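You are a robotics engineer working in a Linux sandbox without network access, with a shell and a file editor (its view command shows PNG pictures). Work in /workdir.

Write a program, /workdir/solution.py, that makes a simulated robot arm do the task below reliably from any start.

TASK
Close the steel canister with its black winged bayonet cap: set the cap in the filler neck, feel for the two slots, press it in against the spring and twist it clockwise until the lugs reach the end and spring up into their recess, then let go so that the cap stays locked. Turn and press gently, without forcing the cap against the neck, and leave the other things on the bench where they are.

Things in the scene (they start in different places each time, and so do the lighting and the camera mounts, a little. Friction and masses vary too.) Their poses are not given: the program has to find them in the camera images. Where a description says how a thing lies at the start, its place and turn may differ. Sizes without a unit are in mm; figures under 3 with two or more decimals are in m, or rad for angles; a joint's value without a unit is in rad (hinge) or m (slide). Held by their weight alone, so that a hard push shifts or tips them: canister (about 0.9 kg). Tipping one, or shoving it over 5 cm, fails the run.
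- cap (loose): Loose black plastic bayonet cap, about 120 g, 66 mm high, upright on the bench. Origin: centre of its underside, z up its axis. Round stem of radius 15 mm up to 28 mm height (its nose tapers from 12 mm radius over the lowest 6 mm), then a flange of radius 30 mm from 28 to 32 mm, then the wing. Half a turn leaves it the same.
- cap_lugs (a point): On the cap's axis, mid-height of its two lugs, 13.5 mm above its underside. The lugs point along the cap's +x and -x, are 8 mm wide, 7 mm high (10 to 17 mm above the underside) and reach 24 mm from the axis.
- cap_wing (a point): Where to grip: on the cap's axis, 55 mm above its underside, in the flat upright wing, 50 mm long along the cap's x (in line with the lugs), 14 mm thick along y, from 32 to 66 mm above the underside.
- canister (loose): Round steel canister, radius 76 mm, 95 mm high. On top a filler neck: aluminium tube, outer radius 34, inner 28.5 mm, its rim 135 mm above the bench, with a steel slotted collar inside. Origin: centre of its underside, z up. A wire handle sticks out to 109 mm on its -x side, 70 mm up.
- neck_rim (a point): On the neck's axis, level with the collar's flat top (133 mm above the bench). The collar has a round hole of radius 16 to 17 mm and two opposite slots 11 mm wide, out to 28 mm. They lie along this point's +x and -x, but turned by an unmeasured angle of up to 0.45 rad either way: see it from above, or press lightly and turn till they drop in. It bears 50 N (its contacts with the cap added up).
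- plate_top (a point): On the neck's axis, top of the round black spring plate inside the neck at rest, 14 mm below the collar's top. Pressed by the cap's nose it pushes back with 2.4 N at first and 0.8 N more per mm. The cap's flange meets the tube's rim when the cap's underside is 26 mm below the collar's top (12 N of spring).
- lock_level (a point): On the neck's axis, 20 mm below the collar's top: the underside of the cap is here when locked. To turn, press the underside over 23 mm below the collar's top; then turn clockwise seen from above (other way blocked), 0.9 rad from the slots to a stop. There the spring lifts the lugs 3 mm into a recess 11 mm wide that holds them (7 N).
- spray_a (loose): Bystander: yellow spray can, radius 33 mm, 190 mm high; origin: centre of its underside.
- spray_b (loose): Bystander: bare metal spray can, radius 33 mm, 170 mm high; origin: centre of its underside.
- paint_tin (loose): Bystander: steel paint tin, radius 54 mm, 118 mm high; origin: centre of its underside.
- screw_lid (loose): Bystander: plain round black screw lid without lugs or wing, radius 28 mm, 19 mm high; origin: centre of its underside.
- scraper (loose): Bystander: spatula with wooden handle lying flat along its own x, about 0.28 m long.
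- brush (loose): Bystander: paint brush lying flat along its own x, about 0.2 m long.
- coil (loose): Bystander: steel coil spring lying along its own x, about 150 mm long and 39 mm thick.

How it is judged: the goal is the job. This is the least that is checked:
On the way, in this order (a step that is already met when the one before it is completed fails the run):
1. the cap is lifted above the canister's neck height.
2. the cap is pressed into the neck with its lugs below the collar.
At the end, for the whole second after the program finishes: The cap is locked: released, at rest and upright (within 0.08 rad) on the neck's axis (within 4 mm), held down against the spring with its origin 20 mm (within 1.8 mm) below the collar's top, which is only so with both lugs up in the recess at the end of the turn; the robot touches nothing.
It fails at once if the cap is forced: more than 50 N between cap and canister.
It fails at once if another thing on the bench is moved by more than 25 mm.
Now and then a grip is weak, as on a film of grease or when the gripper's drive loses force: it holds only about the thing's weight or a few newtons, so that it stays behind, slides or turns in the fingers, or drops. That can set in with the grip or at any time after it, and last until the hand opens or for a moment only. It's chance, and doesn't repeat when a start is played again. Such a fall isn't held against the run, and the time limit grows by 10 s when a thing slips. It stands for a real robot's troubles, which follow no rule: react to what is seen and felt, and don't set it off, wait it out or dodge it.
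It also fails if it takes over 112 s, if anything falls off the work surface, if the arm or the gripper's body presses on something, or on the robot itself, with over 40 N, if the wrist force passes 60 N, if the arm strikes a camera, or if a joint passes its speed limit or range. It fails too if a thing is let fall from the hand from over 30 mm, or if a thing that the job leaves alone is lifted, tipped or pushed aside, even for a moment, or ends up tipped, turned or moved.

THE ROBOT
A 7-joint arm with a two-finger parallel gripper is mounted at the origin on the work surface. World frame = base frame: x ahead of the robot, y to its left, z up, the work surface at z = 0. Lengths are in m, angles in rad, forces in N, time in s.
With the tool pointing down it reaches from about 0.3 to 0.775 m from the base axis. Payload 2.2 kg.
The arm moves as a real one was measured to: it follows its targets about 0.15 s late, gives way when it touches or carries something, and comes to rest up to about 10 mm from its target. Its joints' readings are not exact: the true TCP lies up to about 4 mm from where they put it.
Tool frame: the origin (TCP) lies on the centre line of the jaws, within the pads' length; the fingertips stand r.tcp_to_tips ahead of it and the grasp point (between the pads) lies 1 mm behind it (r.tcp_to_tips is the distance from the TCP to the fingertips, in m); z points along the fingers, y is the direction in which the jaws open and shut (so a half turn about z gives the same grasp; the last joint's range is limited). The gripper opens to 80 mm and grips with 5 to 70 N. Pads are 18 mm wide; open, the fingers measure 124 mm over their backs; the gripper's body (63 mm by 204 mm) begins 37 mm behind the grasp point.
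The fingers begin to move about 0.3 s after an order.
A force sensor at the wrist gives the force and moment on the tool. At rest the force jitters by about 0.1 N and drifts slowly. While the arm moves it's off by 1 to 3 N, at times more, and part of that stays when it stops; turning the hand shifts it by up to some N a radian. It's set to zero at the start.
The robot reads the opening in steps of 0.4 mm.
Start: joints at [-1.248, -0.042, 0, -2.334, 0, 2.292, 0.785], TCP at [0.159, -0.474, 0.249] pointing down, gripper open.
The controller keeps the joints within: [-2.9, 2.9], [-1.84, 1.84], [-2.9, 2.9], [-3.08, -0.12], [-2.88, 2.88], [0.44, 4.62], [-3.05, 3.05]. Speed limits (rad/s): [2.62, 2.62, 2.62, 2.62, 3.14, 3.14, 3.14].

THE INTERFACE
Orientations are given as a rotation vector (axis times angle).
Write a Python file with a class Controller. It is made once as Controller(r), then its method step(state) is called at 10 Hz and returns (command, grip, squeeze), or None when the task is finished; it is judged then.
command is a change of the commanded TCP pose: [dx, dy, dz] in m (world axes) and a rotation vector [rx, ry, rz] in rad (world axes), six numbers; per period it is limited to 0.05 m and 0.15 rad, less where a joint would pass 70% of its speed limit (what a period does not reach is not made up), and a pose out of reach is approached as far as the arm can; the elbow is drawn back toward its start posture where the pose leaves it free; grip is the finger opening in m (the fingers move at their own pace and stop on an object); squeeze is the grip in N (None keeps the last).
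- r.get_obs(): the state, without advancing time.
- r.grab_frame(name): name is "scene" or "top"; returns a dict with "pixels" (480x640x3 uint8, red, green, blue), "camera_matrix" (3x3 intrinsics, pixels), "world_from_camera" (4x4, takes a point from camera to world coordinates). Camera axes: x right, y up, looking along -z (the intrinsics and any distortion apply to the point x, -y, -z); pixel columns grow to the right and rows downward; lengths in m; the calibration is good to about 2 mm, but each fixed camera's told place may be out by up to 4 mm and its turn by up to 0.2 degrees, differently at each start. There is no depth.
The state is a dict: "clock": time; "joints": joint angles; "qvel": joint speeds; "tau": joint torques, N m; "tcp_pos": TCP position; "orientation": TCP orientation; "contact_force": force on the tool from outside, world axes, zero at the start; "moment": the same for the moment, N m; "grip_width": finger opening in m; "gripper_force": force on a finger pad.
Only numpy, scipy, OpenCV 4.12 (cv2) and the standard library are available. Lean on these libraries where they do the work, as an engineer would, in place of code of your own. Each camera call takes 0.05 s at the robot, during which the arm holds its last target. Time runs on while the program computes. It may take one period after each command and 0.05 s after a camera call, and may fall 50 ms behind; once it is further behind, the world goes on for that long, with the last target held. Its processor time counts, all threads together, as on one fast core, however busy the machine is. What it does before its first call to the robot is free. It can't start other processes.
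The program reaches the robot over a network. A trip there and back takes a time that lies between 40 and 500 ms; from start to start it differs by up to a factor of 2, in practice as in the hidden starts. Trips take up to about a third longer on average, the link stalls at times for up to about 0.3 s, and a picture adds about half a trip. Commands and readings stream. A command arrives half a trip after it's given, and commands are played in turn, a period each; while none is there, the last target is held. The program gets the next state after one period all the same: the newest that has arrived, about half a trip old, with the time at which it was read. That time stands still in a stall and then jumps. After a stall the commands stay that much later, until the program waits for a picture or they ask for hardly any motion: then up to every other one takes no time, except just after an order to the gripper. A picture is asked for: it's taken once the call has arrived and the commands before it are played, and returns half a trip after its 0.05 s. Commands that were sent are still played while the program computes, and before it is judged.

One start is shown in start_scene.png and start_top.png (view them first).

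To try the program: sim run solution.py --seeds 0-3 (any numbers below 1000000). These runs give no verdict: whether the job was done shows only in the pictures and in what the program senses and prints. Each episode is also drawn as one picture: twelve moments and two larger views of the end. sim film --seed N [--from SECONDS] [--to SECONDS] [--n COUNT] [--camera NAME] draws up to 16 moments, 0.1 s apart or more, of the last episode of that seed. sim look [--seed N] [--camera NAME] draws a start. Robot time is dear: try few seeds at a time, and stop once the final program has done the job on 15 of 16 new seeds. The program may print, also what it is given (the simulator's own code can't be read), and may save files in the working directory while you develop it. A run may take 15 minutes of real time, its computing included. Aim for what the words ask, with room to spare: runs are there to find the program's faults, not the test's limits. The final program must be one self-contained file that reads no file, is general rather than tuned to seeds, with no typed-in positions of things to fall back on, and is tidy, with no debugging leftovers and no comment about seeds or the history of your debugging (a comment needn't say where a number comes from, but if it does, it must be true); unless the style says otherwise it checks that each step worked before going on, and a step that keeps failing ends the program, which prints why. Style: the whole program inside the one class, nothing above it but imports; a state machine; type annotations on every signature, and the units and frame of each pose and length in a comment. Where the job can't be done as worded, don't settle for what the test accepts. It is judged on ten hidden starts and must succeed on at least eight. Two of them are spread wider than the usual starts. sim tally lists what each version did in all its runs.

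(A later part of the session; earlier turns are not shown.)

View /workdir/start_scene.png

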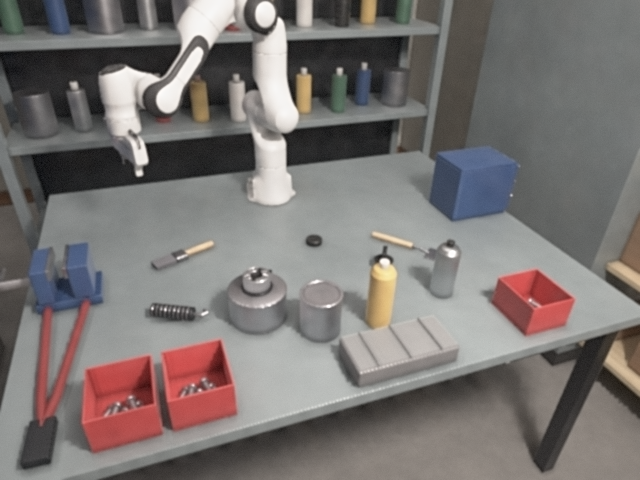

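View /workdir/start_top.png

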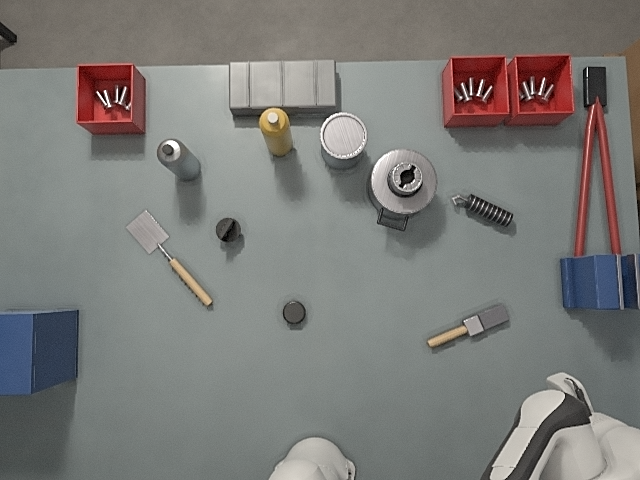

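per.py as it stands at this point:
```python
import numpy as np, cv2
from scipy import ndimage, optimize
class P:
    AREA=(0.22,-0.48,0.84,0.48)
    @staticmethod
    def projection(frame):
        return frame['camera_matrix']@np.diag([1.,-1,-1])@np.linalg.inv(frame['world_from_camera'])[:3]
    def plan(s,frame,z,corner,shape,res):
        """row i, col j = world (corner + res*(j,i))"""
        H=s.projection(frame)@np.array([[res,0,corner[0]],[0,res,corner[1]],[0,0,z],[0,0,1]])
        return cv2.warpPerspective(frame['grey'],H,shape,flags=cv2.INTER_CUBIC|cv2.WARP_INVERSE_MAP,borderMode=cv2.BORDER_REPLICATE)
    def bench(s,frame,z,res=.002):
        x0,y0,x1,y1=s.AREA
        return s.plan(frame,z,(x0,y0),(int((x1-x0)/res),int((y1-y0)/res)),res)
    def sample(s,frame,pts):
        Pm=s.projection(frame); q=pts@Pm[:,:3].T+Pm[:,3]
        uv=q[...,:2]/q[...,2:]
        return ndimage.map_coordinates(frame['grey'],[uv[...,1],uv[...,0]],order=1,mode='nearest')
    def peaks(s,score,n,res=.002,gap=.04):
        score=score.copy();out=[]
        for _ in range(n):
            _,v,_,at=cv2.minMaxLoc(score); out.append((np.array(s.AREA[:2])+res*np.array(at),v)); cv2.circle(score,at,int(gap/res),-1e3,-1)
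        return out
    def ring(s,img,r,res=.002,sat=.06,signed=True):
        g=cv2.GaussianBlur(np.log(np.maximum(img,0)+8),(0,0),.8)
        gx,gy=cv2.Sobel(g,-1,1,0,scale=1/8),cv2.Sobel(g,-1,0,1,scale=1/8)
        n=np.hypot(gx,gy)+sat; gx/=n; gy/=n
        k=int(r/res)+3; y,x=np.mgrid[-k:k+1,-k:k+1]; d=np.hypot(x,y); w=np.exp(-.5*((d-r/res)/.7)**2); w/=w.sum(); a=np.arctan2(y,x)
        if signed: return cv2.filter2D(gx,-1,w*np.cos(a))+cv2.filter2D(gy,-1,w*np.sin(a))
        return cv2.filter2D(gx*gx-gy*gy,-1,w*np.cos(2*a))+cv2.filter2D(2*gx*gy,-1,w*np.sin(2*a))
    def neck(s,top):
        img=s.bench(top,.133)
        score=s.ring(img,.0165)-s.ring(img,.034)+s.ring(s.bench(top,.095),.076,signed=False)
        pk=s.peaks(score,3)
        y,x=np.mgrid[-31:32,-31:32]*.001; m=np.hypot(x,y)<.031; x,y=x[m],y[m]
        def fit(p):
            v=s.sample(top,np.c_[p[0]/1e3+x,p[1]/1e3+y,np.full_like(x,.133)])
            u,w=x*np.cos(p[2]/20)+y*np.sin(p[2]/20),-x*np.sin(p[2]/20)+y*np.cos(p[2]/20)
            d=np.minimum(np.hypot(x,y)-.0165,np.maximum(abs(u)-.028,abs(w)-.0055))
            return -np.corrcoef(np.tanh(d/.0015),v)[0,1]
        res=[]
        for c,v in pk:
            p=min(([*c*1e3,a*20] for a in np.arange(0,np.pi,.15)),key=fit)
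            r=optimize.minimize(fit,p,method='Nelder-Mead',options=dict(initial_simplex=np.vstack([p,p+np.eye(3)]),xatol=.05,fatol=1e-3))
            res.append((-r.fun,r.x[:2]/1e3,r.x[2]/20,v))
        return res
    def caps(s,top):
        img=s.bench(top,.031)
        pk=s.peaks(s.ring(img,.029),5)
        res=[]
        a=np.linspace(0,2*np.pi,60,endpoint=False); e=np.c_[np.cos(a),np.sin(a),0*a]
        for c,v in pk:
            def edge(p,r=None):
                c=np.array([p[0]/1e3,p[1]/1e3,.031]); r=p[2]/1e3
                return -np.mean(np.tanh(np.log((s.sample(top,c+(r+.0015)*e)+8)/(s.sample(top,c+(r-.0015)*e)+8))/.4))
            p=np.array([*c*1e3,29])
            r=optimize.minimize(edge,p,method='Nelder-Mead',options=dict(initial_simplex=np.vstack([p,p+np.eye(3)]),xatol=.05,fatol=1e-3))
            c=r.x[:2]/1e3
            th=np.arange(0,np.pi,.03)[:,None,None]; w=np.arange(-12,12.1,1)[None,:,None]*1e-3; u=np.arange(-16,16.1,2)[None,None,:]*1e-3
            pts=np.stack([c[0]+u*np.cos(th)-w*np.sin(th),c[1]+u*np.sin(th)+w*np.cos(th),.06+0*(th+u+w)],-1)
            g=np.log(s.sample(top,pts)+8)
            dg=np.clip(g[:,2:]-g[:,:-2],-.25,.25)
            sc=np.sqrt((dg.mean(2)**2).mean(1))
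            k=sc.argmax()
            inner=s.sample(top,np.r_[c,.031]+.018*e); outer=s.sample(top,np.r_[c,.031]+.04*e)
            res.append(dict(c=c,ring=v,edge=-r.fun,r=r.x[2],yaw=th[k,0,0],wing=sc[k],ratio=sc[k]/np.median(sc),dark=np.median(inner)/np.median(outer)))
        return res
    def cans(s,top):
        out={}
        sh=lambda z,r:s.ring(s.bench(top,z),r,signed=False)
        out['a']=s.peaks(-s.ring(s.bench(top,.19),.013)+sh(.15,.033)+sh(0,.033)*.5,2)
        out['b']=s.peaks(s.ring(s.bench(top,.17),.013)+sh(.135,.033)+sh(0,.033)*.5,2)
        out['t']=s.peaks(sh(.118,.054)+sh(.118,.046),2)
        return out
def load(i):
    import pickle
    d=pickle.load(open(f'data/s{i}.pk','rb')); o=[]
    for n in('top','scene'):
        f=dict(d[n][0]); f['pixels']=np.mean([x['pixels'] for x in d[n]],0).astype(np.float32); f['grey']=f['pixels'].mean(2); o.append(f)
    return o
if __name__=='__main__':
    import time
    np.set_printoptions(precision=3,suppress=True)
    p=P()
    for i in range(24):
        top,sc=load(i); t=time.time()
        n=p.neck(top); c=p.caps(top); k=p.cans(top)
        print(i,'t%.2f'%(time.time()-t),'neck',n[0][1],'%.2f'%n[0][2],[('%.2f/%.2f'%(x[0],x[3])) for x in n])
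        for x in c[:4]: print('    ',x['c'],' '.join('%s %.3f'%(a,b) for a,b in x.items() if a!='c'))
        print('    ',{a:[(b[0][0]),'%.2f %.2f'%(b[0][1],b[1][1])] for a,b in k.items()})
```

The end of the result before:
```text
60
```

```bash
cd /workdir; cat > t2.py <<'E'
from per import *
import glob
np.set_printoptions(precision=3,suppress=True)
p=P()
def frames():
    fs=[load(i)[0] for i in range(24)]
    yield from enumerate(fs)
    W=np.mean([f['world_from_camera'] for f in fs],0)
    for n in sorted(glob.glob('looks/*.png')):
        px=cv2.imread(n)[...,::-1].astype(np.float32)
        yield int(n[6:-4]),dict(fs[0],world_from_camera=W,pixels=px,grey=px.mean(2))
def caps(s,top):
    img=s.bench(top,.031)
    level=cv2.medianBlur(np.clip(img,0,255).astype(np.uint8),101).astype(np.float32)
    disc=cv2.getStructuringElement(cv2.MORPH_ELLIPSE,(25,25)).astype(np.float32)
    bright=cv2.filter2D((img>.8*level).astype(np.float32),-1,disc/disc.sum())
    pk=s.peaks(s.ring(img,.0295,sat=.03)-2*bright,4)
    res=[]
    a=np.linspace(0,2*np.pi,60,endpoint=False); e=np.c_[np.cos(a),np.sin(a),0*a]
    for c,v in pk:
        def edge(p):
            c=np.array([p[0]/1e3,p[1]/1e3,.031]); r=.0295
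            return -np.mean(np.tanh(np.log((s.sample(top,c+(r+.0015)*e)+8)/(s.sample(top,c+(r-.0015)*e)+8))/.25))
        p=c*1e3
        r=optimize.minimize(edge,p,method='Nelder-Mead',options=dict(initial_simplex=np.vstack([p,p+np.eye(2)]),xatol=.05,fatol=1e-3))
        c=r.x[:2]/1e3
        th=np.arange(0,np.pi,.03)[:,None,None]; w=np.arange(-12,12.1,1)[None,:,None]*1e-3; u=np.arange(-16,16.1,2)[None,None,:]*1e-3
        pts=np.stack([c[0]+u*np.cos(th)-w*np.sin(th),c[1]+u*np.sin(th)+w*np.cos(th),.06+0*(th+u+w)],-1)
        g=np.log(s.sample(top,pts)+8)
        dg=np.clip(g[:,2:]-g[:,:-2],-.25,.25)
        sc=np.sqrt((dg.mean(2)**2).mean(1))
        k=ndimage.gaussian_filter1d(sc,2,mode='wrap').argmax()
        res.append(dict(c=c,ring=v,edge=-r.fun,yaw=th[k,0,0],wing=sc[k],ratio=sc[k]/np.median(sc)))
    return res
if __name__=='__main__':
  tiles=[]
  for i,top in frames():
    cs=caps(p,top); n=p.neck(top)[0]
    print(i,'%.2f'%n[0],' | '.join('%.2f %.2f %.3f %.1f'%(x['ring'],x['edge'],x['wing'],x['ratio']) for x in cs))
    c=max([x for x in cs if x['wing']>.035],key=lambda x:x['ring'])
    t=cv2.cvtColor(np.clip(p.plan(top,.031,c['c']-.045,(150,150),.0006)*1.7,0,255).astype(np.uint8),cv2.COLOR_GRAY2BGR)
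    cv2.circle(t,(75,75),50,(0,200,0),1); d=np.array([np.cos(c['yaw']),np.sin(c['yaw'])])
    for sg in(1,-1): cv2.line(t,tuple((75+sg*55*d).astype(int).tolist()),tuple((75+sg*75*d).astype(int).tolist()),(0,0,255),2)
    cv2.putText(t,str(i),(0,12),0,.45,(255,0,0)); tiles.append(t)
  cv2.imwrite('z.png',np.vstack([np.hstack(tiles[j*12:j*12+12]) for j in range(7)]))
E
python3 t2.py
```

View /workdir/z.png

```text
0 0.92 0.82 0.90 0.096 3.2 | 0.76 0.62 0.008 1.5 | 0.36 0.17 0.024 1.6 | 0.30 0.22 0.007 1.3
1 0.93 0.74 0.82 0.112 4.9 | 0.71 0.64 0.007 1.4 | 0.30 0.19 0.009 1.6 | 0.29 0.20 0.021 3.3
2 0.92 0.74 0.84 0.125 4.8 | 0.73 0.59 0.008 1.3 | 0.44 0.32 0.016 1.5 | 0.43 0.30 0.070 3.9
3 0.93 0.86 0.96 0.096 3.5 | 0.78 0.60 0.014 1.5 | 0.27 0.25 0.056 3.4 | -0.01 0.17 0.082 4.1
4 0.90 0.73 0.63 0.010 1.3 | 0.62 0.69 0.108 3.6 | 0.38 0.24 0.017 1.7 | 0.37 0.22 0.025 2.0
5 0.92 0.76 0.64 0.018 1.5 | 0.76 0.84 0.125 4.0 | 0.39 0.20 0.011 1.5 | 0.39 0.24 0.041 1.9
6 0.94 0.74 0.86 0.088 5.2 | 0.72 0.57 0.013 1.6 | -0.08 0.20 0.011 1.9 | -0.31 0.35 0.128 2.4
7 0.93 0.72 0.61 0.008 1.5 | 0.60 0.56 0.121 3.1 | 0.46 0.34 0.012 2.0 | 0.44 0.40 0.033 2.2
8 0.94 0.79 0.93 0.083 2.9 | 0.70 0.64 0.011 1.5 | 0.22 0.13 0.008 1.3 | 0.19 0.33 0.089 2.6
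9 0.92 0.77 0.91 0.131 3.1 | 0.71 0.64 0.008 1.4 | 0.36 0.17 0.019 1.7 | 0.33 0.16 0.012 1.5
10 0.93 0.73 0.79 0.103 4.3 | 0.71 0.59 0.008 1.3 | 0.29 0.35 0.063 2.2 | 0.25 0.17 0.006 1.3
11 0.93 0.83 0.96 0.139 5.6 | 0.70 0.66 0.010 1.4 | 0.37 0.32 0.062 4.0 | 0.30 0.20 0.006 1.3
12 0.93 0.84 0.97 0.096 2.9 | 0.71 0.69 0.006 1.3 | 0.09 0.37 0.147 2.1 | -0.06 0.19 0.115 2.4
13 0.92 0.73 0.61 0.008 1.4 | 0.51 0.58 0.099 3.6 | 0.40 0.25 0.013 1.2 | 0.32 0.30 0.038 3.1
14 0.92 0.76 0.63 0.012 1.3 | 0.51 0.42 0.161 4.4 | 0.41 0.34 0.032 2.4 | 0.40 0.39 0.054 2.9
15 0.94 0.72 0.85 0.088 3.1 | 0.66 0.56 0.008 1.4 | 0.36 0.20 0.037 4.7 | 0.35 0.27 0.023 1.9
16 0.94 0.83 0.96 0.096 3.9 | 0.74 0.65 0.009 1.3 | 0.38 0.25 0.010 1.3 | 0.33 0.30 0.068 4.8
17 0.87 0.78 0.86 0.069 2.3 | 0.71 0.60 0.008 1.5 | 0.36 0.38 0.026 1.5 | 0.33 0.16 0.017 2.1
18 0.94 0.82 0.96 0.139 5.2 | 0.67 0.59 0.014 1.6 | 0.32 0.23 0.060 2.9 | 0.21 0.19 0.012 1.5
19 0.90 0.72 0.62 0.011 1.7 | 0.71 0.77 0.100 6.0 | 0.30 0.23 0.042 2.9 | 0.30 0.31 0.083 5.1
20 0.92 0.72 0.82 0.091 2.9 | 0.70 0.60 0.011 1.4 | 0.43 0.40 0.044 2.7 | 0.35 0.17 0.007 1.5
21 0.94 0.83 0.96 0.081 2.6 | 0.74 0.64 0.011 1.5 | 0.37 0.26 0.014 1.7 | 0.29 0.20 0.007 1.3
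22 0.92 0.72 0.58 0.008 1.4 | 0.61 0.65 0.120 5.5 | 0.43 0.29 0.027 2.6 | 0.41 0.25 0.028 1.2
23 0.94 0.75 0.65 0.009 1.3 | 0.68 0.83 0.142 3.5 | 0.40 0.28 0.073 3.8 | 0.39 0.25 0.011 1.4
200 0.93 0.76 0.64 0.018 1.7 | 0.76 0.83 0.113 4.4 | 0.35 0.31 0.009 1.2 | 0.12 0.16 0.019 1.6
201 0.93 0.81 0.90 0.116 4.2 | 0.79 0.62 0.020 1.6 | 0.38 0.24 0.136 3.1 | 0.35 0.22 0.010 1.3
202 0.93 0.85 0.95 0.130 3.1 | 0.71 0.60 0.013 1.4 | 0.36 0.34 0.034 1.7 | 0.32 0.17 0.027 1.8
203 0.94 0.80 0.89 0.142 6.2 | 0.70 0.66 0.014 1.5 | 0.06 0.44 0.175 3.7 | -0.21 0.25 0.040 2.7
204 0.94 0.77 0.84 0.100 3.1 | 0.75 0.81 0.013 1.4 | 0.49 0.37 0.021 1.7 | 0.45 0.34 0.113 2.2
205 0.91 0.74 0.85 0.120 2.9 | 0.69 0.61 0.014 1.5 | 0.41 0.34 0.039 1.3 | 0.38 0.23 0.016 1.5
206 0.93 0.76 0.81 0.092 4.4 | 0.73 0.57 0.023 1.5 | 0.51 0.30 0.092 2.5 | 0.35 0.19 0.069 3.4
207 0.95 0.75 0.85 0.109 3.2 | 0.75 0.64 0.016 1.6 | 0.40 0.31 0.060 2.5 | 0.39 0.23 0.019 1.7
208 0.91 0.77 0.88 0.114 3.8 | 0.76 0.70 0.011 1.4 | 0.11 0.17 0.014 1.5 | 0.08 0.46 0.144 2.4
209 0.94 0.74 0.63 0.012 1.6 | 0.71 0.77 0.099 3.7 | 0.44 0.29 0.010 1.5 | 0.37 0.26 0.064 3.7
210 0.93 0.78 0.70 0.013 1.6 | 0.69 0.78 0.100 2.4 | 0.41 0.35 0.071 3.2 | 0.41 0.28 0.014 1.4
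211 0.95 0.82 0.98 0.143 3.7 | 0.79 0.67 0.024 1.4 | 0.11 0.19 0.054 3.4 | 0.04 0.24 0.032 1.5
212 0.88 0.71 0.60 0.010 1.4 | 0.58 0.62 0.113 4.4 | 0.41 0.23 0.008 1.4 | 0.37 0.24 0.045 3.3
213 0.93 0.72 0.80 0.095 3.1 | 0.70 0.57 0.011 1.4 | 0.41 0.23 0.011 1.4 | 0.36 0.29 0.044 3.6
214 0.90 0.60 0.52 0.015 1.6 | 0.59 0.74 0.119 4.3 | 0.33 0.29 0.048 3.1 | 0.25 0.24 0.060 3.4
215 0.89 0.74 0.90 0.128 2.9 | 0.73 0.64 0.016 1.5 | 0.45 0.28 0.024 1.1 | 0.44 0.33 0.019 1.6
216 0.91 0.80 0.94 0.146 4.1 | 0.71 0.57 0.015 1.5 | 0.38 0.27 0.050 3.0 | 0.37 0.22 0.010 1.3
217 0.94 0.78 0.96 0.142 4.7 | 0.74 0.67 0.014 1.5 | 0.31 0.21 0.010 1.4 | 0.27 0.18 0.012 1.4
218 0.92 0.73 0.66 0.013 1.4 | 0.59 0.66 0.131 3.9 | 0.40 0.30 0.024 1.4 | 0.40 0.31 0.017 1.3
219 0.92 0.78 0.87 0.094 5.1 | 0.69 0.57 0.011 1.4 | 0.35 0.27 0.047 2.8 | 0.33 0.22 0.021 1.7
220 0.91 0.74 0.74 0.100 3.5 | 0.65 0.53 0.013 1.5 | 0.33 0.23 0.010 1.6 | 0.31 0.25 0.032 2.1
221 0.92 0.76 0.82 0.076 3.8 | 0.69 0.60 0.009 1.5 | 0.39 0.20 0.016 1.4 | 0.38 0.29 0.040 2.2
222 0.92 0.68 0.56 0.011 1.3 | 0.63 0.69 0.091 4.4 | 0.39 0.26 0.012 1.4 | 0.38 0.33 0.025 1.6
223 0.91 0.75 0.61 0.013 1.3 | 0.66 0.68 0.121 2.3 | 0.42 0.34 0.061 2.7 | 0.41 0.25 0.010 1.3
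224 0.92 0.75 0.84 0.100 2.9 | 0.73 0.57 0.012 1.4 | 0.40 0.34 0.031 1.8 | 0.36 0.17 0.024 1.9
225 0.93 0.77 0.71 0.011 1.6 | 0.58 0.51 0.122 3.0 | 0.42 0.29 0.015 1.3 | 0.42 0.23 0.022 1.4
226 0.91 0.74 0.80 0.073 2.4 | 0.58 0.53 0.015 1.5 | 0.39 0.28 0.034 1.9 | 0.26 0.16 0.016 1.3
227 0.94 0.78 0.87 0.057 3.3 | 0.72 0.59 0.014 1.5 | 0.35 0.18 0.045 3.1 | 0.34 0.24 0.043 2.2
228 0.92 0.79 0.92 0.092 3.2 | 0.72 0.65 0.016 1.6 | 0.35 0.25 0.050 3.0 | 0.31 0.26 0.058 2.6
229 0.93 0.73 0.84 0.104 3.1 | 0.68 0.56 0.008 1.3 | 0.35 0.28 0.042 2.1 | 0.32 0.20 0.016 1.6
230 0.92 0.72 0.81 0.132 2.7 | 0.68 0.60 0.018 1.5 | 0.35 0.30 0.063 4.0 | 0.32 0.22 0.013 1.5
231 0.91 0.80 0.86 0.092 3.2 | 0.68 0.57 0.024 1.6 | 0.43 0.32 0.014 1.4 | 0.38 0.22 0.013 1.6
232 0.92 0.80 0.93 0.110 4.2 | 0.74 0.63 0.017 1.4 | 0.32 0.25 0.018 1.7 | 0.29 0.19 0.011 1.2
233 0.94 0.82 0.96 0.132 3.7 | 0.71 0.61 0.011 1.3 | 0.30 0.16 0.012 1.4 | 0.22 0.20 0.018 1.8
234 0.95 0.82 0.92 0.102 3.7 | 0.74 0.70 0.010 1.4 | 0.28 0.18 0.011 1.6 | 0.18 0.14 0.056 2.1
235 0.89 0.71 0.58 0.014 1.9 | 0.64 0.79 0.131 3.0 | 0.40 0.26 0.036 2.0 | 0.40 0.25 0.031 1.9
236 0.94 0.71 0.81 0.112 2.6 | 0.69 0.59 0.013 1.6 | 0.40 0.21 0.049 3.2 | 0.39 0.29 0.047 2.0
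237 0.93 0.72 0.86 0.086 2.3 | 0.63 0.59 0.016 1.3 | 0.43 0.35 0.034 1.6 | 0.39 0.27 0.044 3.6
238 0.95 0.77 0.72 0.015 1.5 | 0.63 0.59 0.095 1.5 | 0.50 0.66 0.124 3.5 | 0.46 0.30 0.068 3.3
239 0.91 0.84 0.97 0.121 3.4 | 0.70 0.68 0.023 1.9 | 0.41 0.39 0.066 2.3 | 0.36 0.30 0.063 3.3
240 0.88 0.78 0.87 0.116 3.5 | 0.71 0.61 0.012 1.6 | 0.46 0.37 0.082 2.3 | 0.33 0.19 0.008 1.2
241 0.93 0.72 0.94 0.149 4.7 | 0.71 0.63 0.015 1.7 | 0.47 0.31 0.058 2.9 | 0.39 0.33 0.010 1.6
242 0.89 0.72 0.65 0.018 1.6 | 0.57 0.71 0.139 3.4 | 0.48 0.31 0.045 1.8 | 0.43 0.47 0.019 1.7
243 0.92 0.79 0.65 0.017 1.5 | 0.75 0.84 0.106 2.2 | 0.33 0.29 0.060 2.7 | 0.30 0.21 0.014 1.4
244 0.93 0.77 0.74 0.010 1.3 | 0.68 0.75 0.101 3.0 | 0.39 0.24 0.015 1.4 | 0.30 0.19 0.011 1.6
245 0.92 0.70 0.53 0.010 1.5 | 0.68 0.77 0.106 4.5 | 0.40 0.30 0.019 1.9 | 0.35 0.27 0.034 3.0
246 0.92 0.71 0.65 0.008 1.3 | 0.66 0.76 0.145 3.1 | 0.32 0.20 0.010 1.5 | 0.29 0.17 0.010 1.5
247 0.92 0.82 0.95 0.103 4.1 | 0.74 0.69 0.014 1.6 | 0.28 0.17 0.009 1.3 | 0.21 0.19 0.104 2.3
248 0.92 0.71 0.84 0.123 4.0 | 0.68 0.62 0.012 1.5 | 0.31 0.28 0.050 1.9 | 0.28 0.13 0.017 1.6
249 0.93 0.77 0.83 0.094 5.4 | 0.70 0.68 0.013 1.4 | 0.39 0.25 0.065 2.6 | 0.37 0.20 0.083 3.1
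250 0.93 0.82 0.71 0.013 1.4 | 0.78 0.89 0.098 4.2 | 0.37 0.31 0.063 3.7 | 0.25 0.15 0.007 1.4
251 0.93 0.72 0.67 0.015 1.4 | 0.68 0.96 0.161 3.2 | 0.35 0.28 0.060 3.4 | 0.33 0.20 0.110 7.5
252 0.94 0.77 0.87 0.070 3.7 | 0.74 0.63 0.014 1.4 | -0.15 0.17 0.093 3.9 | -0.16 0.16 0.011 1.5
253 0.90 0.75 0.75 0.082 3.4 | 0.62 0.53 0.011 1.5 | 0.35 0.26 0.031 2.3 | 0.35 0.21 0.025 1.4
254 0.93 0.74 0.63 0.013 1.5 | 0.49 0.45 0.076 1.7 | 0.42 0.24 0.045 2.9 | 0.38 0.25 0.057 2.4
255 0.93 0.81 0.92 0.135 3.0 | 0.74 0.67 0.017 1.6 | 0.32 0.17 0.012 1.6 | 0.32 0.21 0.010 1.3
256 0.91 0.76 0.85 0.112 3.7 | 0.74 0.61 0.017 1.4 | 0.36 0.29 0.061 2.8 | 0.33 0.28 0.020 1.6
257 0.92 0.82 0.94 0.130 3.0 | 0.72 0.62 0.015 1.4 | 0.45 0.33 0.024 2.0 | 0.39 0.33 0.095 3.9
258 0.94 0.72 0.61 0.014 1.5 | 0.59 0.69 0.127 3.8 | 0.39 0.26 0.056 2.1 | 0.34 0.25 0.015 1.5
259 0.94 0.65 0.61 0.015 1.6 | 0.59 0.64 0.098 3.4 | 0.50 0.39 0.120 2.3 | 0.39 0.26 0.074 3.7
```

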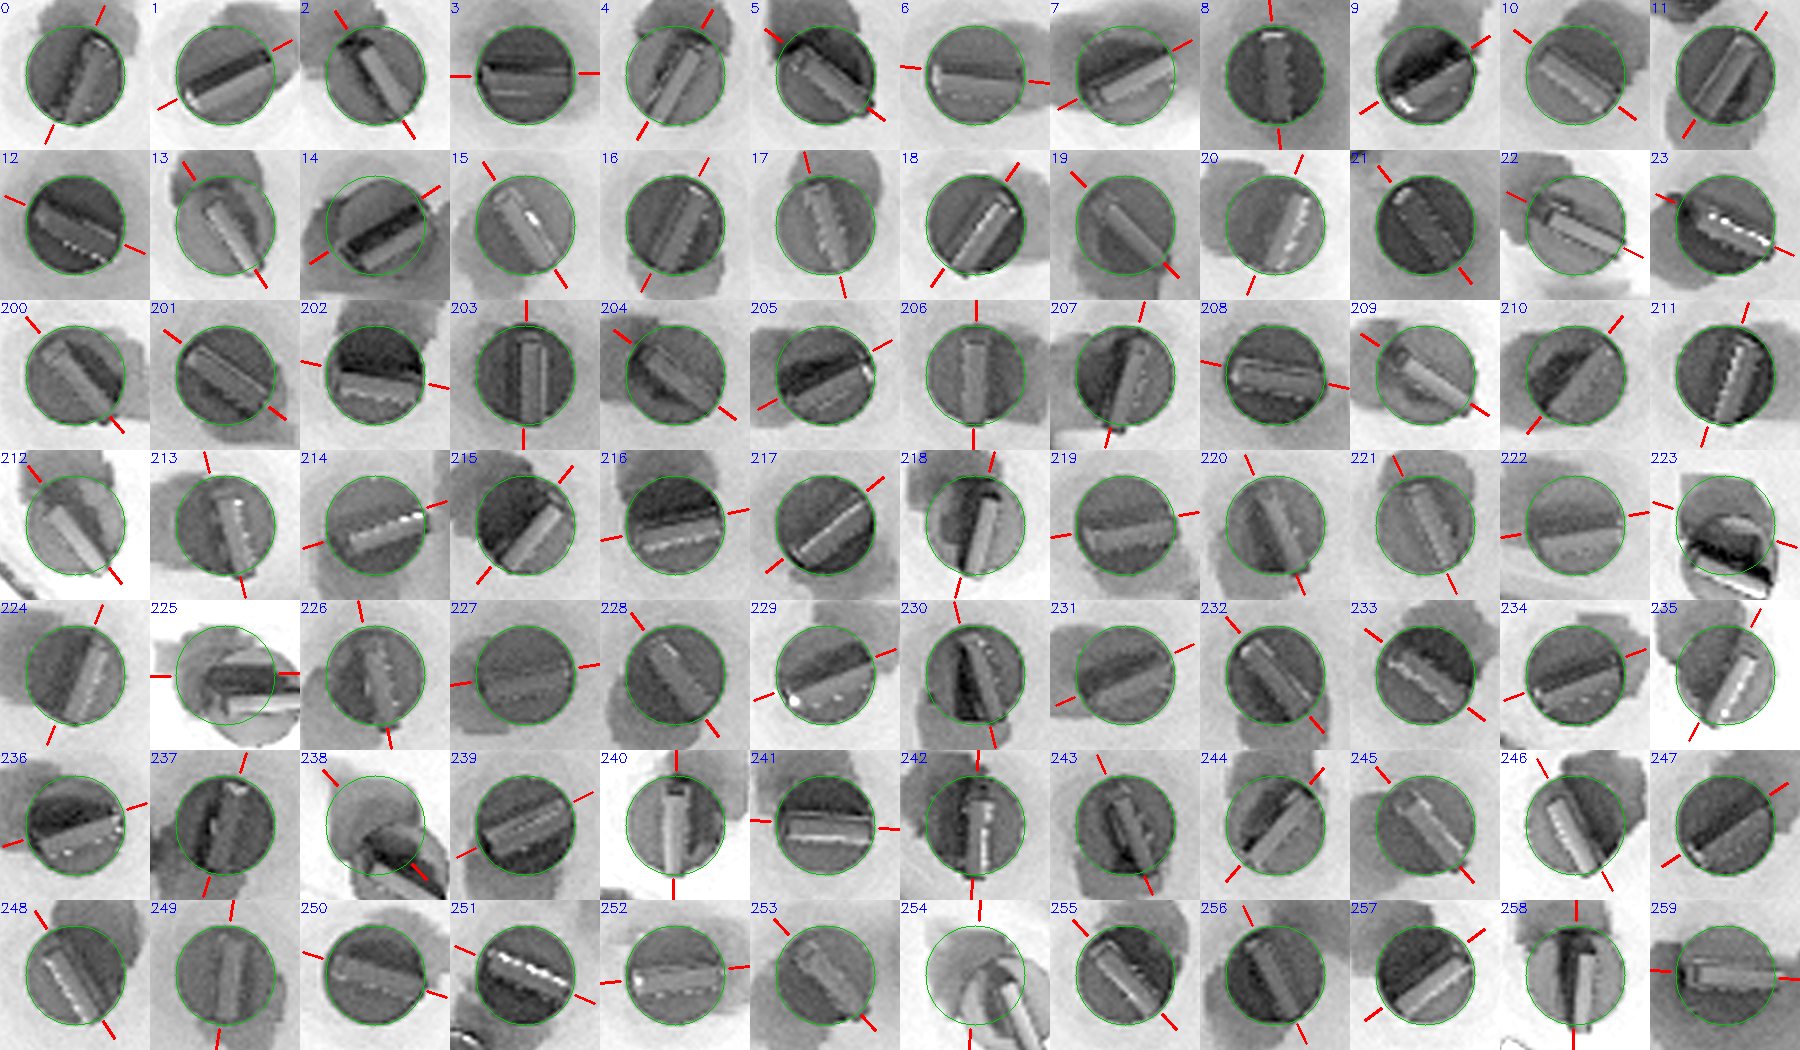

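```bash
cd /workdir; cat > t3.py <<'E'
from t2 import *
import sys,time
def edges(img,sat):
    g=cv2.GaussianBlur(np.log(np.maximum(img,0)+8),(0,0),.6)
    gx,gy=cv2.Sobel(g,-1,1,0,scale=1/8),cv2.Sobel(g,-1,0,1,scale=1/8)
    n=np.hypot(gx,gy)+sat; return gx/n,gy/n
def caps(s,top,scene=None):
    img=s.bench(top,.031)
    pk=s.peaks(s.ring(img,.0295,sat=.03),14,gap=.012)
    a=np.linspace(0,2*np.pi,60,endpoint=False); e=np.c_[np.cos(a),np.sin(a),0*a]
    th=np.arange(0,np.pi,.03)[:,None,None]; w=np.arange(-9,9.1,1)[None,:,None]*1e-3; u=np.arange(-20,20.1,2)[None,None,:]*1e-3
    res=[]
    for c,v in pk:
        def edge(p):
            c=np.array([p[0]/1e3,p[1]/1e3,.031]); r=.0295
            return -np.mean(np.tanh(np.log((s.sample(top,c+(r+.0015)*e)+8)/(s.sample(top,c+(r-.0015)*e)+8))/.15))
        p=c*1e3
        r=optimize.minimize(edge,p,method='Nelder-Mead',options=dict(initial_simplex=np.vstack([p,p+np.eye(2)]),xatol=.05,fatol=1e-3))
        c=r.x[:2]/1e3
        pts=np.stack([c[0]+u*np.cos(th)-w*np.sin(th),c[1]+u*np.sin(th)+w*np.cos(th),.065+0*(th+u+w)],-1)
        g=np.log(s.sample(top,pts)+8)
        dg=np.abs(np.tanh((g[:,2:]-g[:,:-2])/.1).mean(2))
        sc=(dg[:,:5].max(1)+dg[:,-5:].max(1))/2
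        k=ndimage.gaussian_filter1d(sc,2,mode='wrap').argmax()
        inner=s.sample(top,np.r_[c,.031]+.024*e); outer=s.sample(top,np.r_[c,.031]+.05*e)
        res.append(dict(c=c,edge=-r.fun,yaw=th[k,0,0],wing=sc[k],rel=sc[k]-np.median(sc),dark=np.percentile(inner,85)/np.percentile(outer,70)))
        x=res[-1]; x['s']=x['edge']+x['rel']-2*max(0,x['dark']-.85)
    return sorted(res,key=lambda x:-x['s'])
if __name__=='__main__':
  tiles=[]
  for i,top in frames():
    cs=caps(p,top); c=cs[0]; o=[x for x in cs if np.linalg.norm(x['c']-c['c'])>.004]
    print(i,' | '.join('%.2f: %.2f %.2f %.2f %.2f'%(x['s'],x['edge'],x['wing'],x['rel'],x['dark']) for x in [c]+o[:2]), '  <<<' if c['s']-o[0]['s']<.25 else '')
    t=cv2.cvtColor(np.clip(p.plan(top,.031,c['c']-.045,(150,150),.0006)*1.7,0,255).astype(np.uint8),cv2.COLOR_GRAY2BGR)
    cv2.circle(t,(75,75),50,(0,200,0),1); d=np.array([np.cos(c['yaw']),np.sin(c['yaw'])])
    for sg in(1,-1): cv2.line(t,tuple((75+sg*55*d).astype(int).tolist()),tuple((75+sg*75*d).astype(int).tolist()),(0,0,255),2)
    cv2.putText(t,str(i),(0,12),0,.45,(255,0,0)); tiles.append(t)
  cv2.imwrite('z.png',np.vstack([np.hstack(tiles[j*12:j*12+12]) for j in range(7)]))
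E
python3 t3.py
```

View /workdir/z.png

```text
0 1.33: 0.95 0.62 0.38 0.47 | 1.05: 0.51 0.89 0.54 0.75 | 0.94: 0.39 0.92 0.55 0.71 
1 1.59: 0.89 0.87 0.70 0.53 | 0.83: 0.78 0.12 0.05 0.67 | 0.82: 0.47 0.66 0.35 0.78 
2 1.61: 0.90 0.89 0.71 0.50 | 1.00: 0.55 0.89 0.61 0.93 | 0.96: 0.47 0.92 0.56 0.89 
3 1.61: 1.00 0.81 0.61 0.41 | 0.95: 0.49 0.83 0.46 0.79 | 0.85: 0.42 0.87 0.52 0.89 
4 1.51: 0.77 0.95 0.74 0.59 | 1.14: 0.61 0.92 0.52 0.70 | 1.03: 0.46 0.93 0.57 0.74 
5 1.55: 0.88 0.86 0.67 0.47 | 1.09: 0.51 0.94 0.58 0.78 | 1.07: 0.51 0.88 0.56 0.83 
6 1.49: 0.95 0.69 0.54 0.56 | 0.92: 0.41 0.87 0.56 0.88 | 0.89: 0.45 0.76 0.44 0.83 
7 1.33: 0.66 0.89 0.66 0.60 | 1.10: 0.61 0.77 0.49 0.62 | 1.01: 0.36 0.88 0.65 0.66   <<<
8 1.55: 0.99 0.80 0.56 0.52 | 0.92: 0.48 0.84 0.48 0.87 | 0.86: 0.80 0.18 0.06 0.62 
9 1.50: 0.97 0.79 0.53 0.49 | 1.13: 0.60 0.92 0.52 0.70 | 1.00: 0.44 0.92 0.56 0.76 
10 1.63: 0.92 0.93 0.71 0.61 | 1.14: 0.61 0.86 0.53 0.71 | 0.90: 0.62 0.52 0.28 0.67 
11 1.77: 0.99 0.94 0.77 0.48 | 1.12: 0.60 0.95 0.63 0.90 | 1.02: 0.45 0.99 0.57 0.72 
12 1.43: 1.00 0.69 0.43 0.46 | 1.05: 0.53 0.90 0.52 0.75 | 0.96: 0.52 0.82 0.43 0.82 
13 1.35: 0.66 0.92 0.69 0.62 | 1.01: 0.48 0.77 0.53 0.83 | 1.00: 0.55 0.70 0.44 0.63 
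14 1.07: 0.57 0.88 0.54 0.87 | 1.06: 0.48 0.90 0.58 0.78 | 1.02: 0.51 0.86 0.50 0.77   <<<
15 1.46: 0.97 0.72 0.50 0.63 | 1.16: 0.61 0.87 0.55 0.77 | 1.06: 0.56 0.84 0.50 0.79 
16 1.64: 0.99 0.83 0.65 0.49 | 0.94: 0.40 0.67 0.55 0.70 | 0.83: 0.78 0.14 0.04 0.65 
17 1.45: 0.95 0.74 0.50 0.55 | 1.01: 0.49 0.87 0.52 0.73 | 0.94: 0.42 0.83 0.53 0.73 
18 1.67: 0.99 0.88 0.67 0.49 | 0.96: 0.51 0.81 0.46 0.85 | 0.84: 0.38 0.72 0.47 0.69 
19 1.62: 0.87 0.93 0.75 0.58 | 1.12: 0.49 1.00 0.62 0.73 | 0.95: 0.50 0.88 0.49 0.87 
20 1.53: 0.92 0.90 0.62 0.60 | 1.04: 0.65 0.81 0.51 0.91 | 0.97: 0.46 0.87 0.53 0.86 
21 1.62: 1.00 0.85 0.62 0.47 | 0.91: 0.48 0.80 0.46 0.87 | 0.86: 0.81 0.16 0.05 0.68 
22 1.54: 0.75 0.98 0.79 0.57 | 0.96: 0.45 0.85 0.59 0.89 | 0.86: 0.56 0.73 0.43 0.91 
23 1.53: 0.92 0.87 0.61 0.52 | 1.19: 0.64 0.88 0.55 0.82 | 0.99: 0.56 0.65 0.43 0.64 
200 1.53: 0.88 0.86 0.65 0.52 | 1.22: 0.56 0.91 0.66 0.78 | 0.97: 0.34 0.97 0.67 0.87 
201 1.59: 0.97 0.83 0.61 0.49 | 1.04: 0.35 0.97 0.69 0.76 | 0.87: 0.43 0.96 0.56 0.91 
202 1.63: 0.99 0.88 0.63 0.51 | 0.93: 0.46 0.82 0.46 0.83 | 0.88: 0.50 0.73 0.38 0.71 
203 1.73: 0.97 0.97 0.76 0.51 | 1.17: 0.56 0.85 0.61 0.73 | 0.89: 0.82 0.18 0.08 0.66 
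204 1.44: 0.90 0.80 0.54 0.51 | 1.01: 0.94 0.22 0.07 0.62 | 0.73: 0.50 0.75 0.39 0.93 
205 1.42: 0.92 0.73 0.50 0.49 | 0.95: 0.55 0.78 0.48 0.89 | 0.87: 0.79 0.20 0.08 0.61 
206 1.52: 0.92 0.80 0.59 0.55 | 1.07: 0.57 0.84 0.49 0.81 | 0.93: 0.45 0.82 0.47 0.70 
207 1.28: 0.90 0.62 0.38 0.51 | 1.12: 0.57 0.90 0.55 0.79 | 0.89: 0.81 0.21 0.08 0.56   <<<
208 1.50: 0.93 0.80 0.57 0.53 | 1.14: 0.60 0.92 0.55 0.78 | 1.00: 0.42 0.95 0.58 0.83 
209 1.57: 0.86 0.92 0.71 0.58 | 1.09: 0.60 0.76 0.49 0.78 | 1.08: 0.55 0.85 0.53 0.59 
210 1.27: 0.85 0.67 0.42 0.56 | 0.99: 0.57 0.79 0.50 0.89 | 0.93: 0.45 0.70 0.47 0.61 
211 1.67: 1.00 0.94 0.67 0.46 | 1.04: 0.46 0.93 0.58 0.83 | 0.87: 0.80 0.26 0.08 0.50 
212 1.46: 0.70 0.94 0.76 0.64 | 0.93: 0.43 0.76 0.49 0.62 | 0.82: 0.59 0.53 0.23 0.65 
213 1.41: 0.89 0.79 0.52 0.55 | 0.95: 0.47 0.78 0.47 0.78 | 0.94: 0.52 0.66 0.42 0.67 
214 1.58: 0.87 0.98 0.71 0.61 | 1.05: 0.48 0.87 0.57 0.73 | 0.92: 0.44 0.81 0.48 0.79 
215 1.60: 0.97 0.93 0.63 0.59 | 1.14: 0.81 0.65 0.33 0.63 | 1.02: 0.59 0.94 0.59 0.93 
216 1.69: 0.99 0.98 0.70 0.54 | 1.02: 0.51 0.77 0.50 0.63 | 0.92: 0.47 0.77 0.45 0.76 
217 1.73: 0.99 0.99 0.74 0.51 | 0.98: 0.33 0.89 0.65 0.70 | 0.91: 0.83 0.23 0.08 0.69 
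218 1.42: 0.73 0.94 0.70 0.66 | 0.99: 0.48 0.92 0.57 0.88 | 0.96: 0.50 0.91 0.56 0.89 
219 1.56: 0.96 0.82 0.60 0.57 | 0.85: 0.37 0.94 0.62 0.92 | 0.83: 0.44 0.92 0.57 0.94 
220 1.31: 0.84 0.69 0.47 0.58 | 1.09: 0.48 0.91 0.61 0.83 | 0.79: 0.70 0.20 0.09 0.73   <<<
221 1.54: 0.94 0.79 0.60 0.58 | 1.20: 0.53 0.92 0.66 0.79 | 0.81: 0.75 0.16 0.06 0.69 
222 1.37: 0.79 0.75 0.57 0.67 | 1.04: 0.50 0.87 0.61 0.89 | 1.02: 0.51 0.77 0.51 0.71 
223 1.39: 0.80 0.99 0.58 0.72 | 1.30: 0.80 0.86 0.50 0.56 | 1.19: 0.60 0.87 0.59 0.79   <<<
224 1.52: 0.94 0.86 0.58 0.60 | 0.88: 0.61 0.53 0.27 0.68 | 0.87: 0.42 0.82 0.55 0.90 
225 1.31: 0.63 0.95 0.68 0.65 | 1.19: 0.64 0.80 0.54 0.63 | 0.99: 0.48 0.86 0.52 0.85   <<<
226 1.31: 0.88 0.66 0.43 0.53 | 0.99: 0.56 0.79 0.43 0.81 | 0.95: 0.57 0.77 0.44 0.88 
227 1.43: 0.96 0.65 0.47 0.54 | 1.13: 0.57 0.86 0.56 0.79 | 1.02: 0.44 0.89 0.58 0.74 
228 1.62: 0.98 0.87 0.63 0.54 | 1.09: 0.63 0.83 0.46 0.58 | 0.91: 0.84 0.20 0.08 0.63 
229 1.49: 0.91 0.82 0.58 0.58 | 1.05: 0.51 0.88 0.55 0.71 | 0.94: 0.44 0.86 0.50 0.73 
230 1.41: 0.89 0.83 0.52 0.55 | 1.13: 0.58 0.92 0.54 0.72 | 1.01: 0.50 0.89 0.51 0.72 
231 1.48: 0.93 0.76 0.55 0.53 | 1.03: 0.52 0.83 0.51 0.74 | 0.91: 0.50 0.74 0.44 0.87 
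232 1.63: 0.98 0.90 0.65 0.52 | 1.03: 0.53 0.96 0.65 0.93 | 1.02: 0.54 0.90 0.62 0.92 
233 1.68: 1.00 0.94 0.68 0.51 | 0.95: 0.54 0.84 0.41 0.73 | 0.93: 0.46 0.87 0.53 0.88 
234 1.44: 0.98 0.71 0.47 0.49 | 1.07: 0.41 0.97 0.68 0.86 | 0.91: 0.85 0.18 0.07 0.65 
235 1.45: 0.89 0.86 0.56 0.60 | 1.05: 0.49 0.91 0.64 0.89 | 0.97: 0.60 0.64 0.37 0.66 
236 1.42: 0.89 0.79 0.53 0.57 | 1.06: 0.50 0.92 0.58 0.86 | 0.99: 0.57 0.77 0.49 0.89 
237 1.41: 0.91 0.75 0.50 0.49 | 1.06: 0.66 0.76 0.40 0.71 | 0.86: 0.48 0.84 0.45 0.89 
238 1.38: 0.70 0.92 0.68 0.59 | 1.16: 0.49 0.98 0.68 0.76 | 1.09: 0.55 0.90 0.59 0.88   <<<
239 1.48: 1.00 0.75 0.49 0.50 | 1.15: 0.54 0.98 0.61 0.70 | 1.10: 0.63 0.86 0.47 0.55 
240 1.53: 0.95 0.82 0.57 0.56 | 0.90: 0.51 0.68 0.39 0.64 | 0.88: 0.43 0.82 0.49 0.87 
241 1.74: 0.99 0.96 0.76 0.53 | 1.09: 0.46 0.93 0.63 0.85 | 1.01: 0.51 0.90 0.56 0.88 
242 1.44: 0.78 0.93 0.66 0.54 | 0.92: 0.45 0.74 0.47 0.56 | 0.90: 0.82 0.20 0.08 0.61 
243 1.48: 0.89 0.89 0.59 0.52 | 1.00: 0.52 1.00 0.66 0.94 | 0.89: 0.80 0.23 0.08 0.48 
244 1.44: 0.84 0.86 0.60 0.57 | 0.93: 0.88 0.18 0.06 0.60 | 0.93: 0.48 0.72 0.44 0.62 
245 1.51: 0.86 0.88 0.65 0.58 | 1.19: 0.61 0.84 0.58 0.71 | 1.11: 0.52 0.84 0.60 0.78 
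246 1.51: 0.85 0.95 0.66 0.59 | 1.12: 0.75 0.67 0.37 0.61 | 1.12: 0.75 0.67 0.37 0.61 
247 1.50: 0.99 0.71 0.50 0.48 | 1.05: 0.47 0.90 0.58 0.78 | 1.04: 0.46 0.92 0.58 0.71 
248 1.62: 0.93 0.95 0.69 0.58 | 0.99: 0.68 0.58 0.31 0.62 | 0.91: 0.41 0.85 0.58 0.89 
249 1.69: 0.94 0.91 0.75 0.57 | 0.89: 0.82 0.18 0.07 0.69 | 0.81: 0.51 0.53 0.35 0.88 
250 1.56: 0.95 0.82 0.61 0.48 | 1.16: 0.53 0.92 0.63 0.79 | 1.04: 0.47 0.91 0.57 0.73 
251 1.65: 0.99 0.98 0.66 0.49 | 1.06: 0.57 0.86 0.49 0.76 | 1.00: 0.48 0.83 0.52 0.84 
252 1.40: 0.96 0.63 0.45 0.56 | 0.89: 0.51 0.74 0.38 0.82 | 0.85: 0.79 0.20 0.06 0.59 
253 1.43: 0.86 0.75 0.57 0.57 | 1.21: 0.58 0.95 0.63 0.81 | 1.19: 0.61 0.90 0.58 0.84   <<<
254 1.34: 0.60 0.97 0.74 0.71 | 0.86: 0.60 0.52 0.26 0.74 | 0.83: 0.79 0.15 0.04 0.66 
255 1.63: 0.97 0.94 0.66 0.51 | 0.95: 0.42 0.88 0.53 0.71 | 0.94: 0.42 0.86 0.53 0.85 
256 1.61: 0.90 0.93 0.71 0.49 | 1.07: 0.54 0.84 0.52 0.81 | 1.06: 0.45 0.99 0.61 0.65 
257 1.71: 0.99 0.98 0.72 0.54 | 0.96: 0.68 0.54 0.28 0.66 | 0.92: 0.46 0.89 0.57 0.90 
258 1.44: 0.77 0.91 0.68 0.62 | 1.06: 0.50 0.89 0.56 0.85 | 0.93: 0.42 0.91 0.58 0.89 
259 1.37: 0.75 0.85 0.62 0.61 | 1.06: 0.52 0.87 0.54 0.85 | 0.98: 0.48 0.88 0.50 0.69
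```

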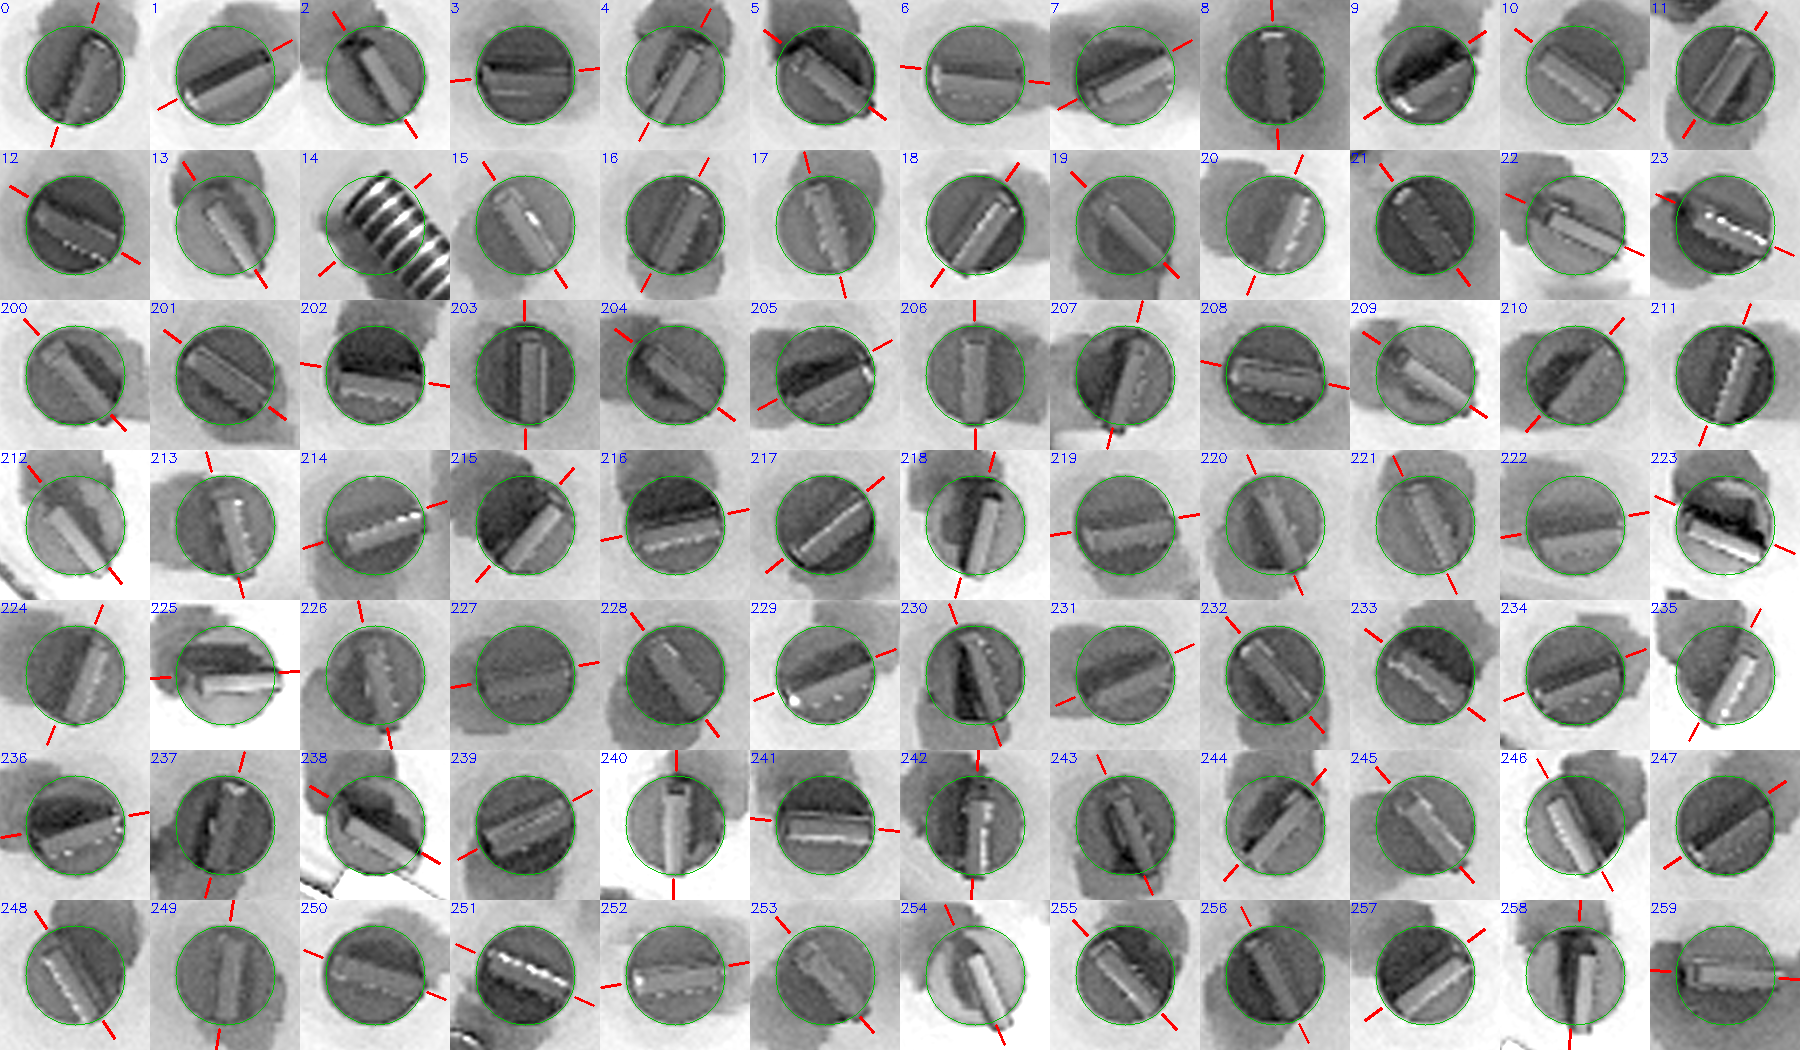

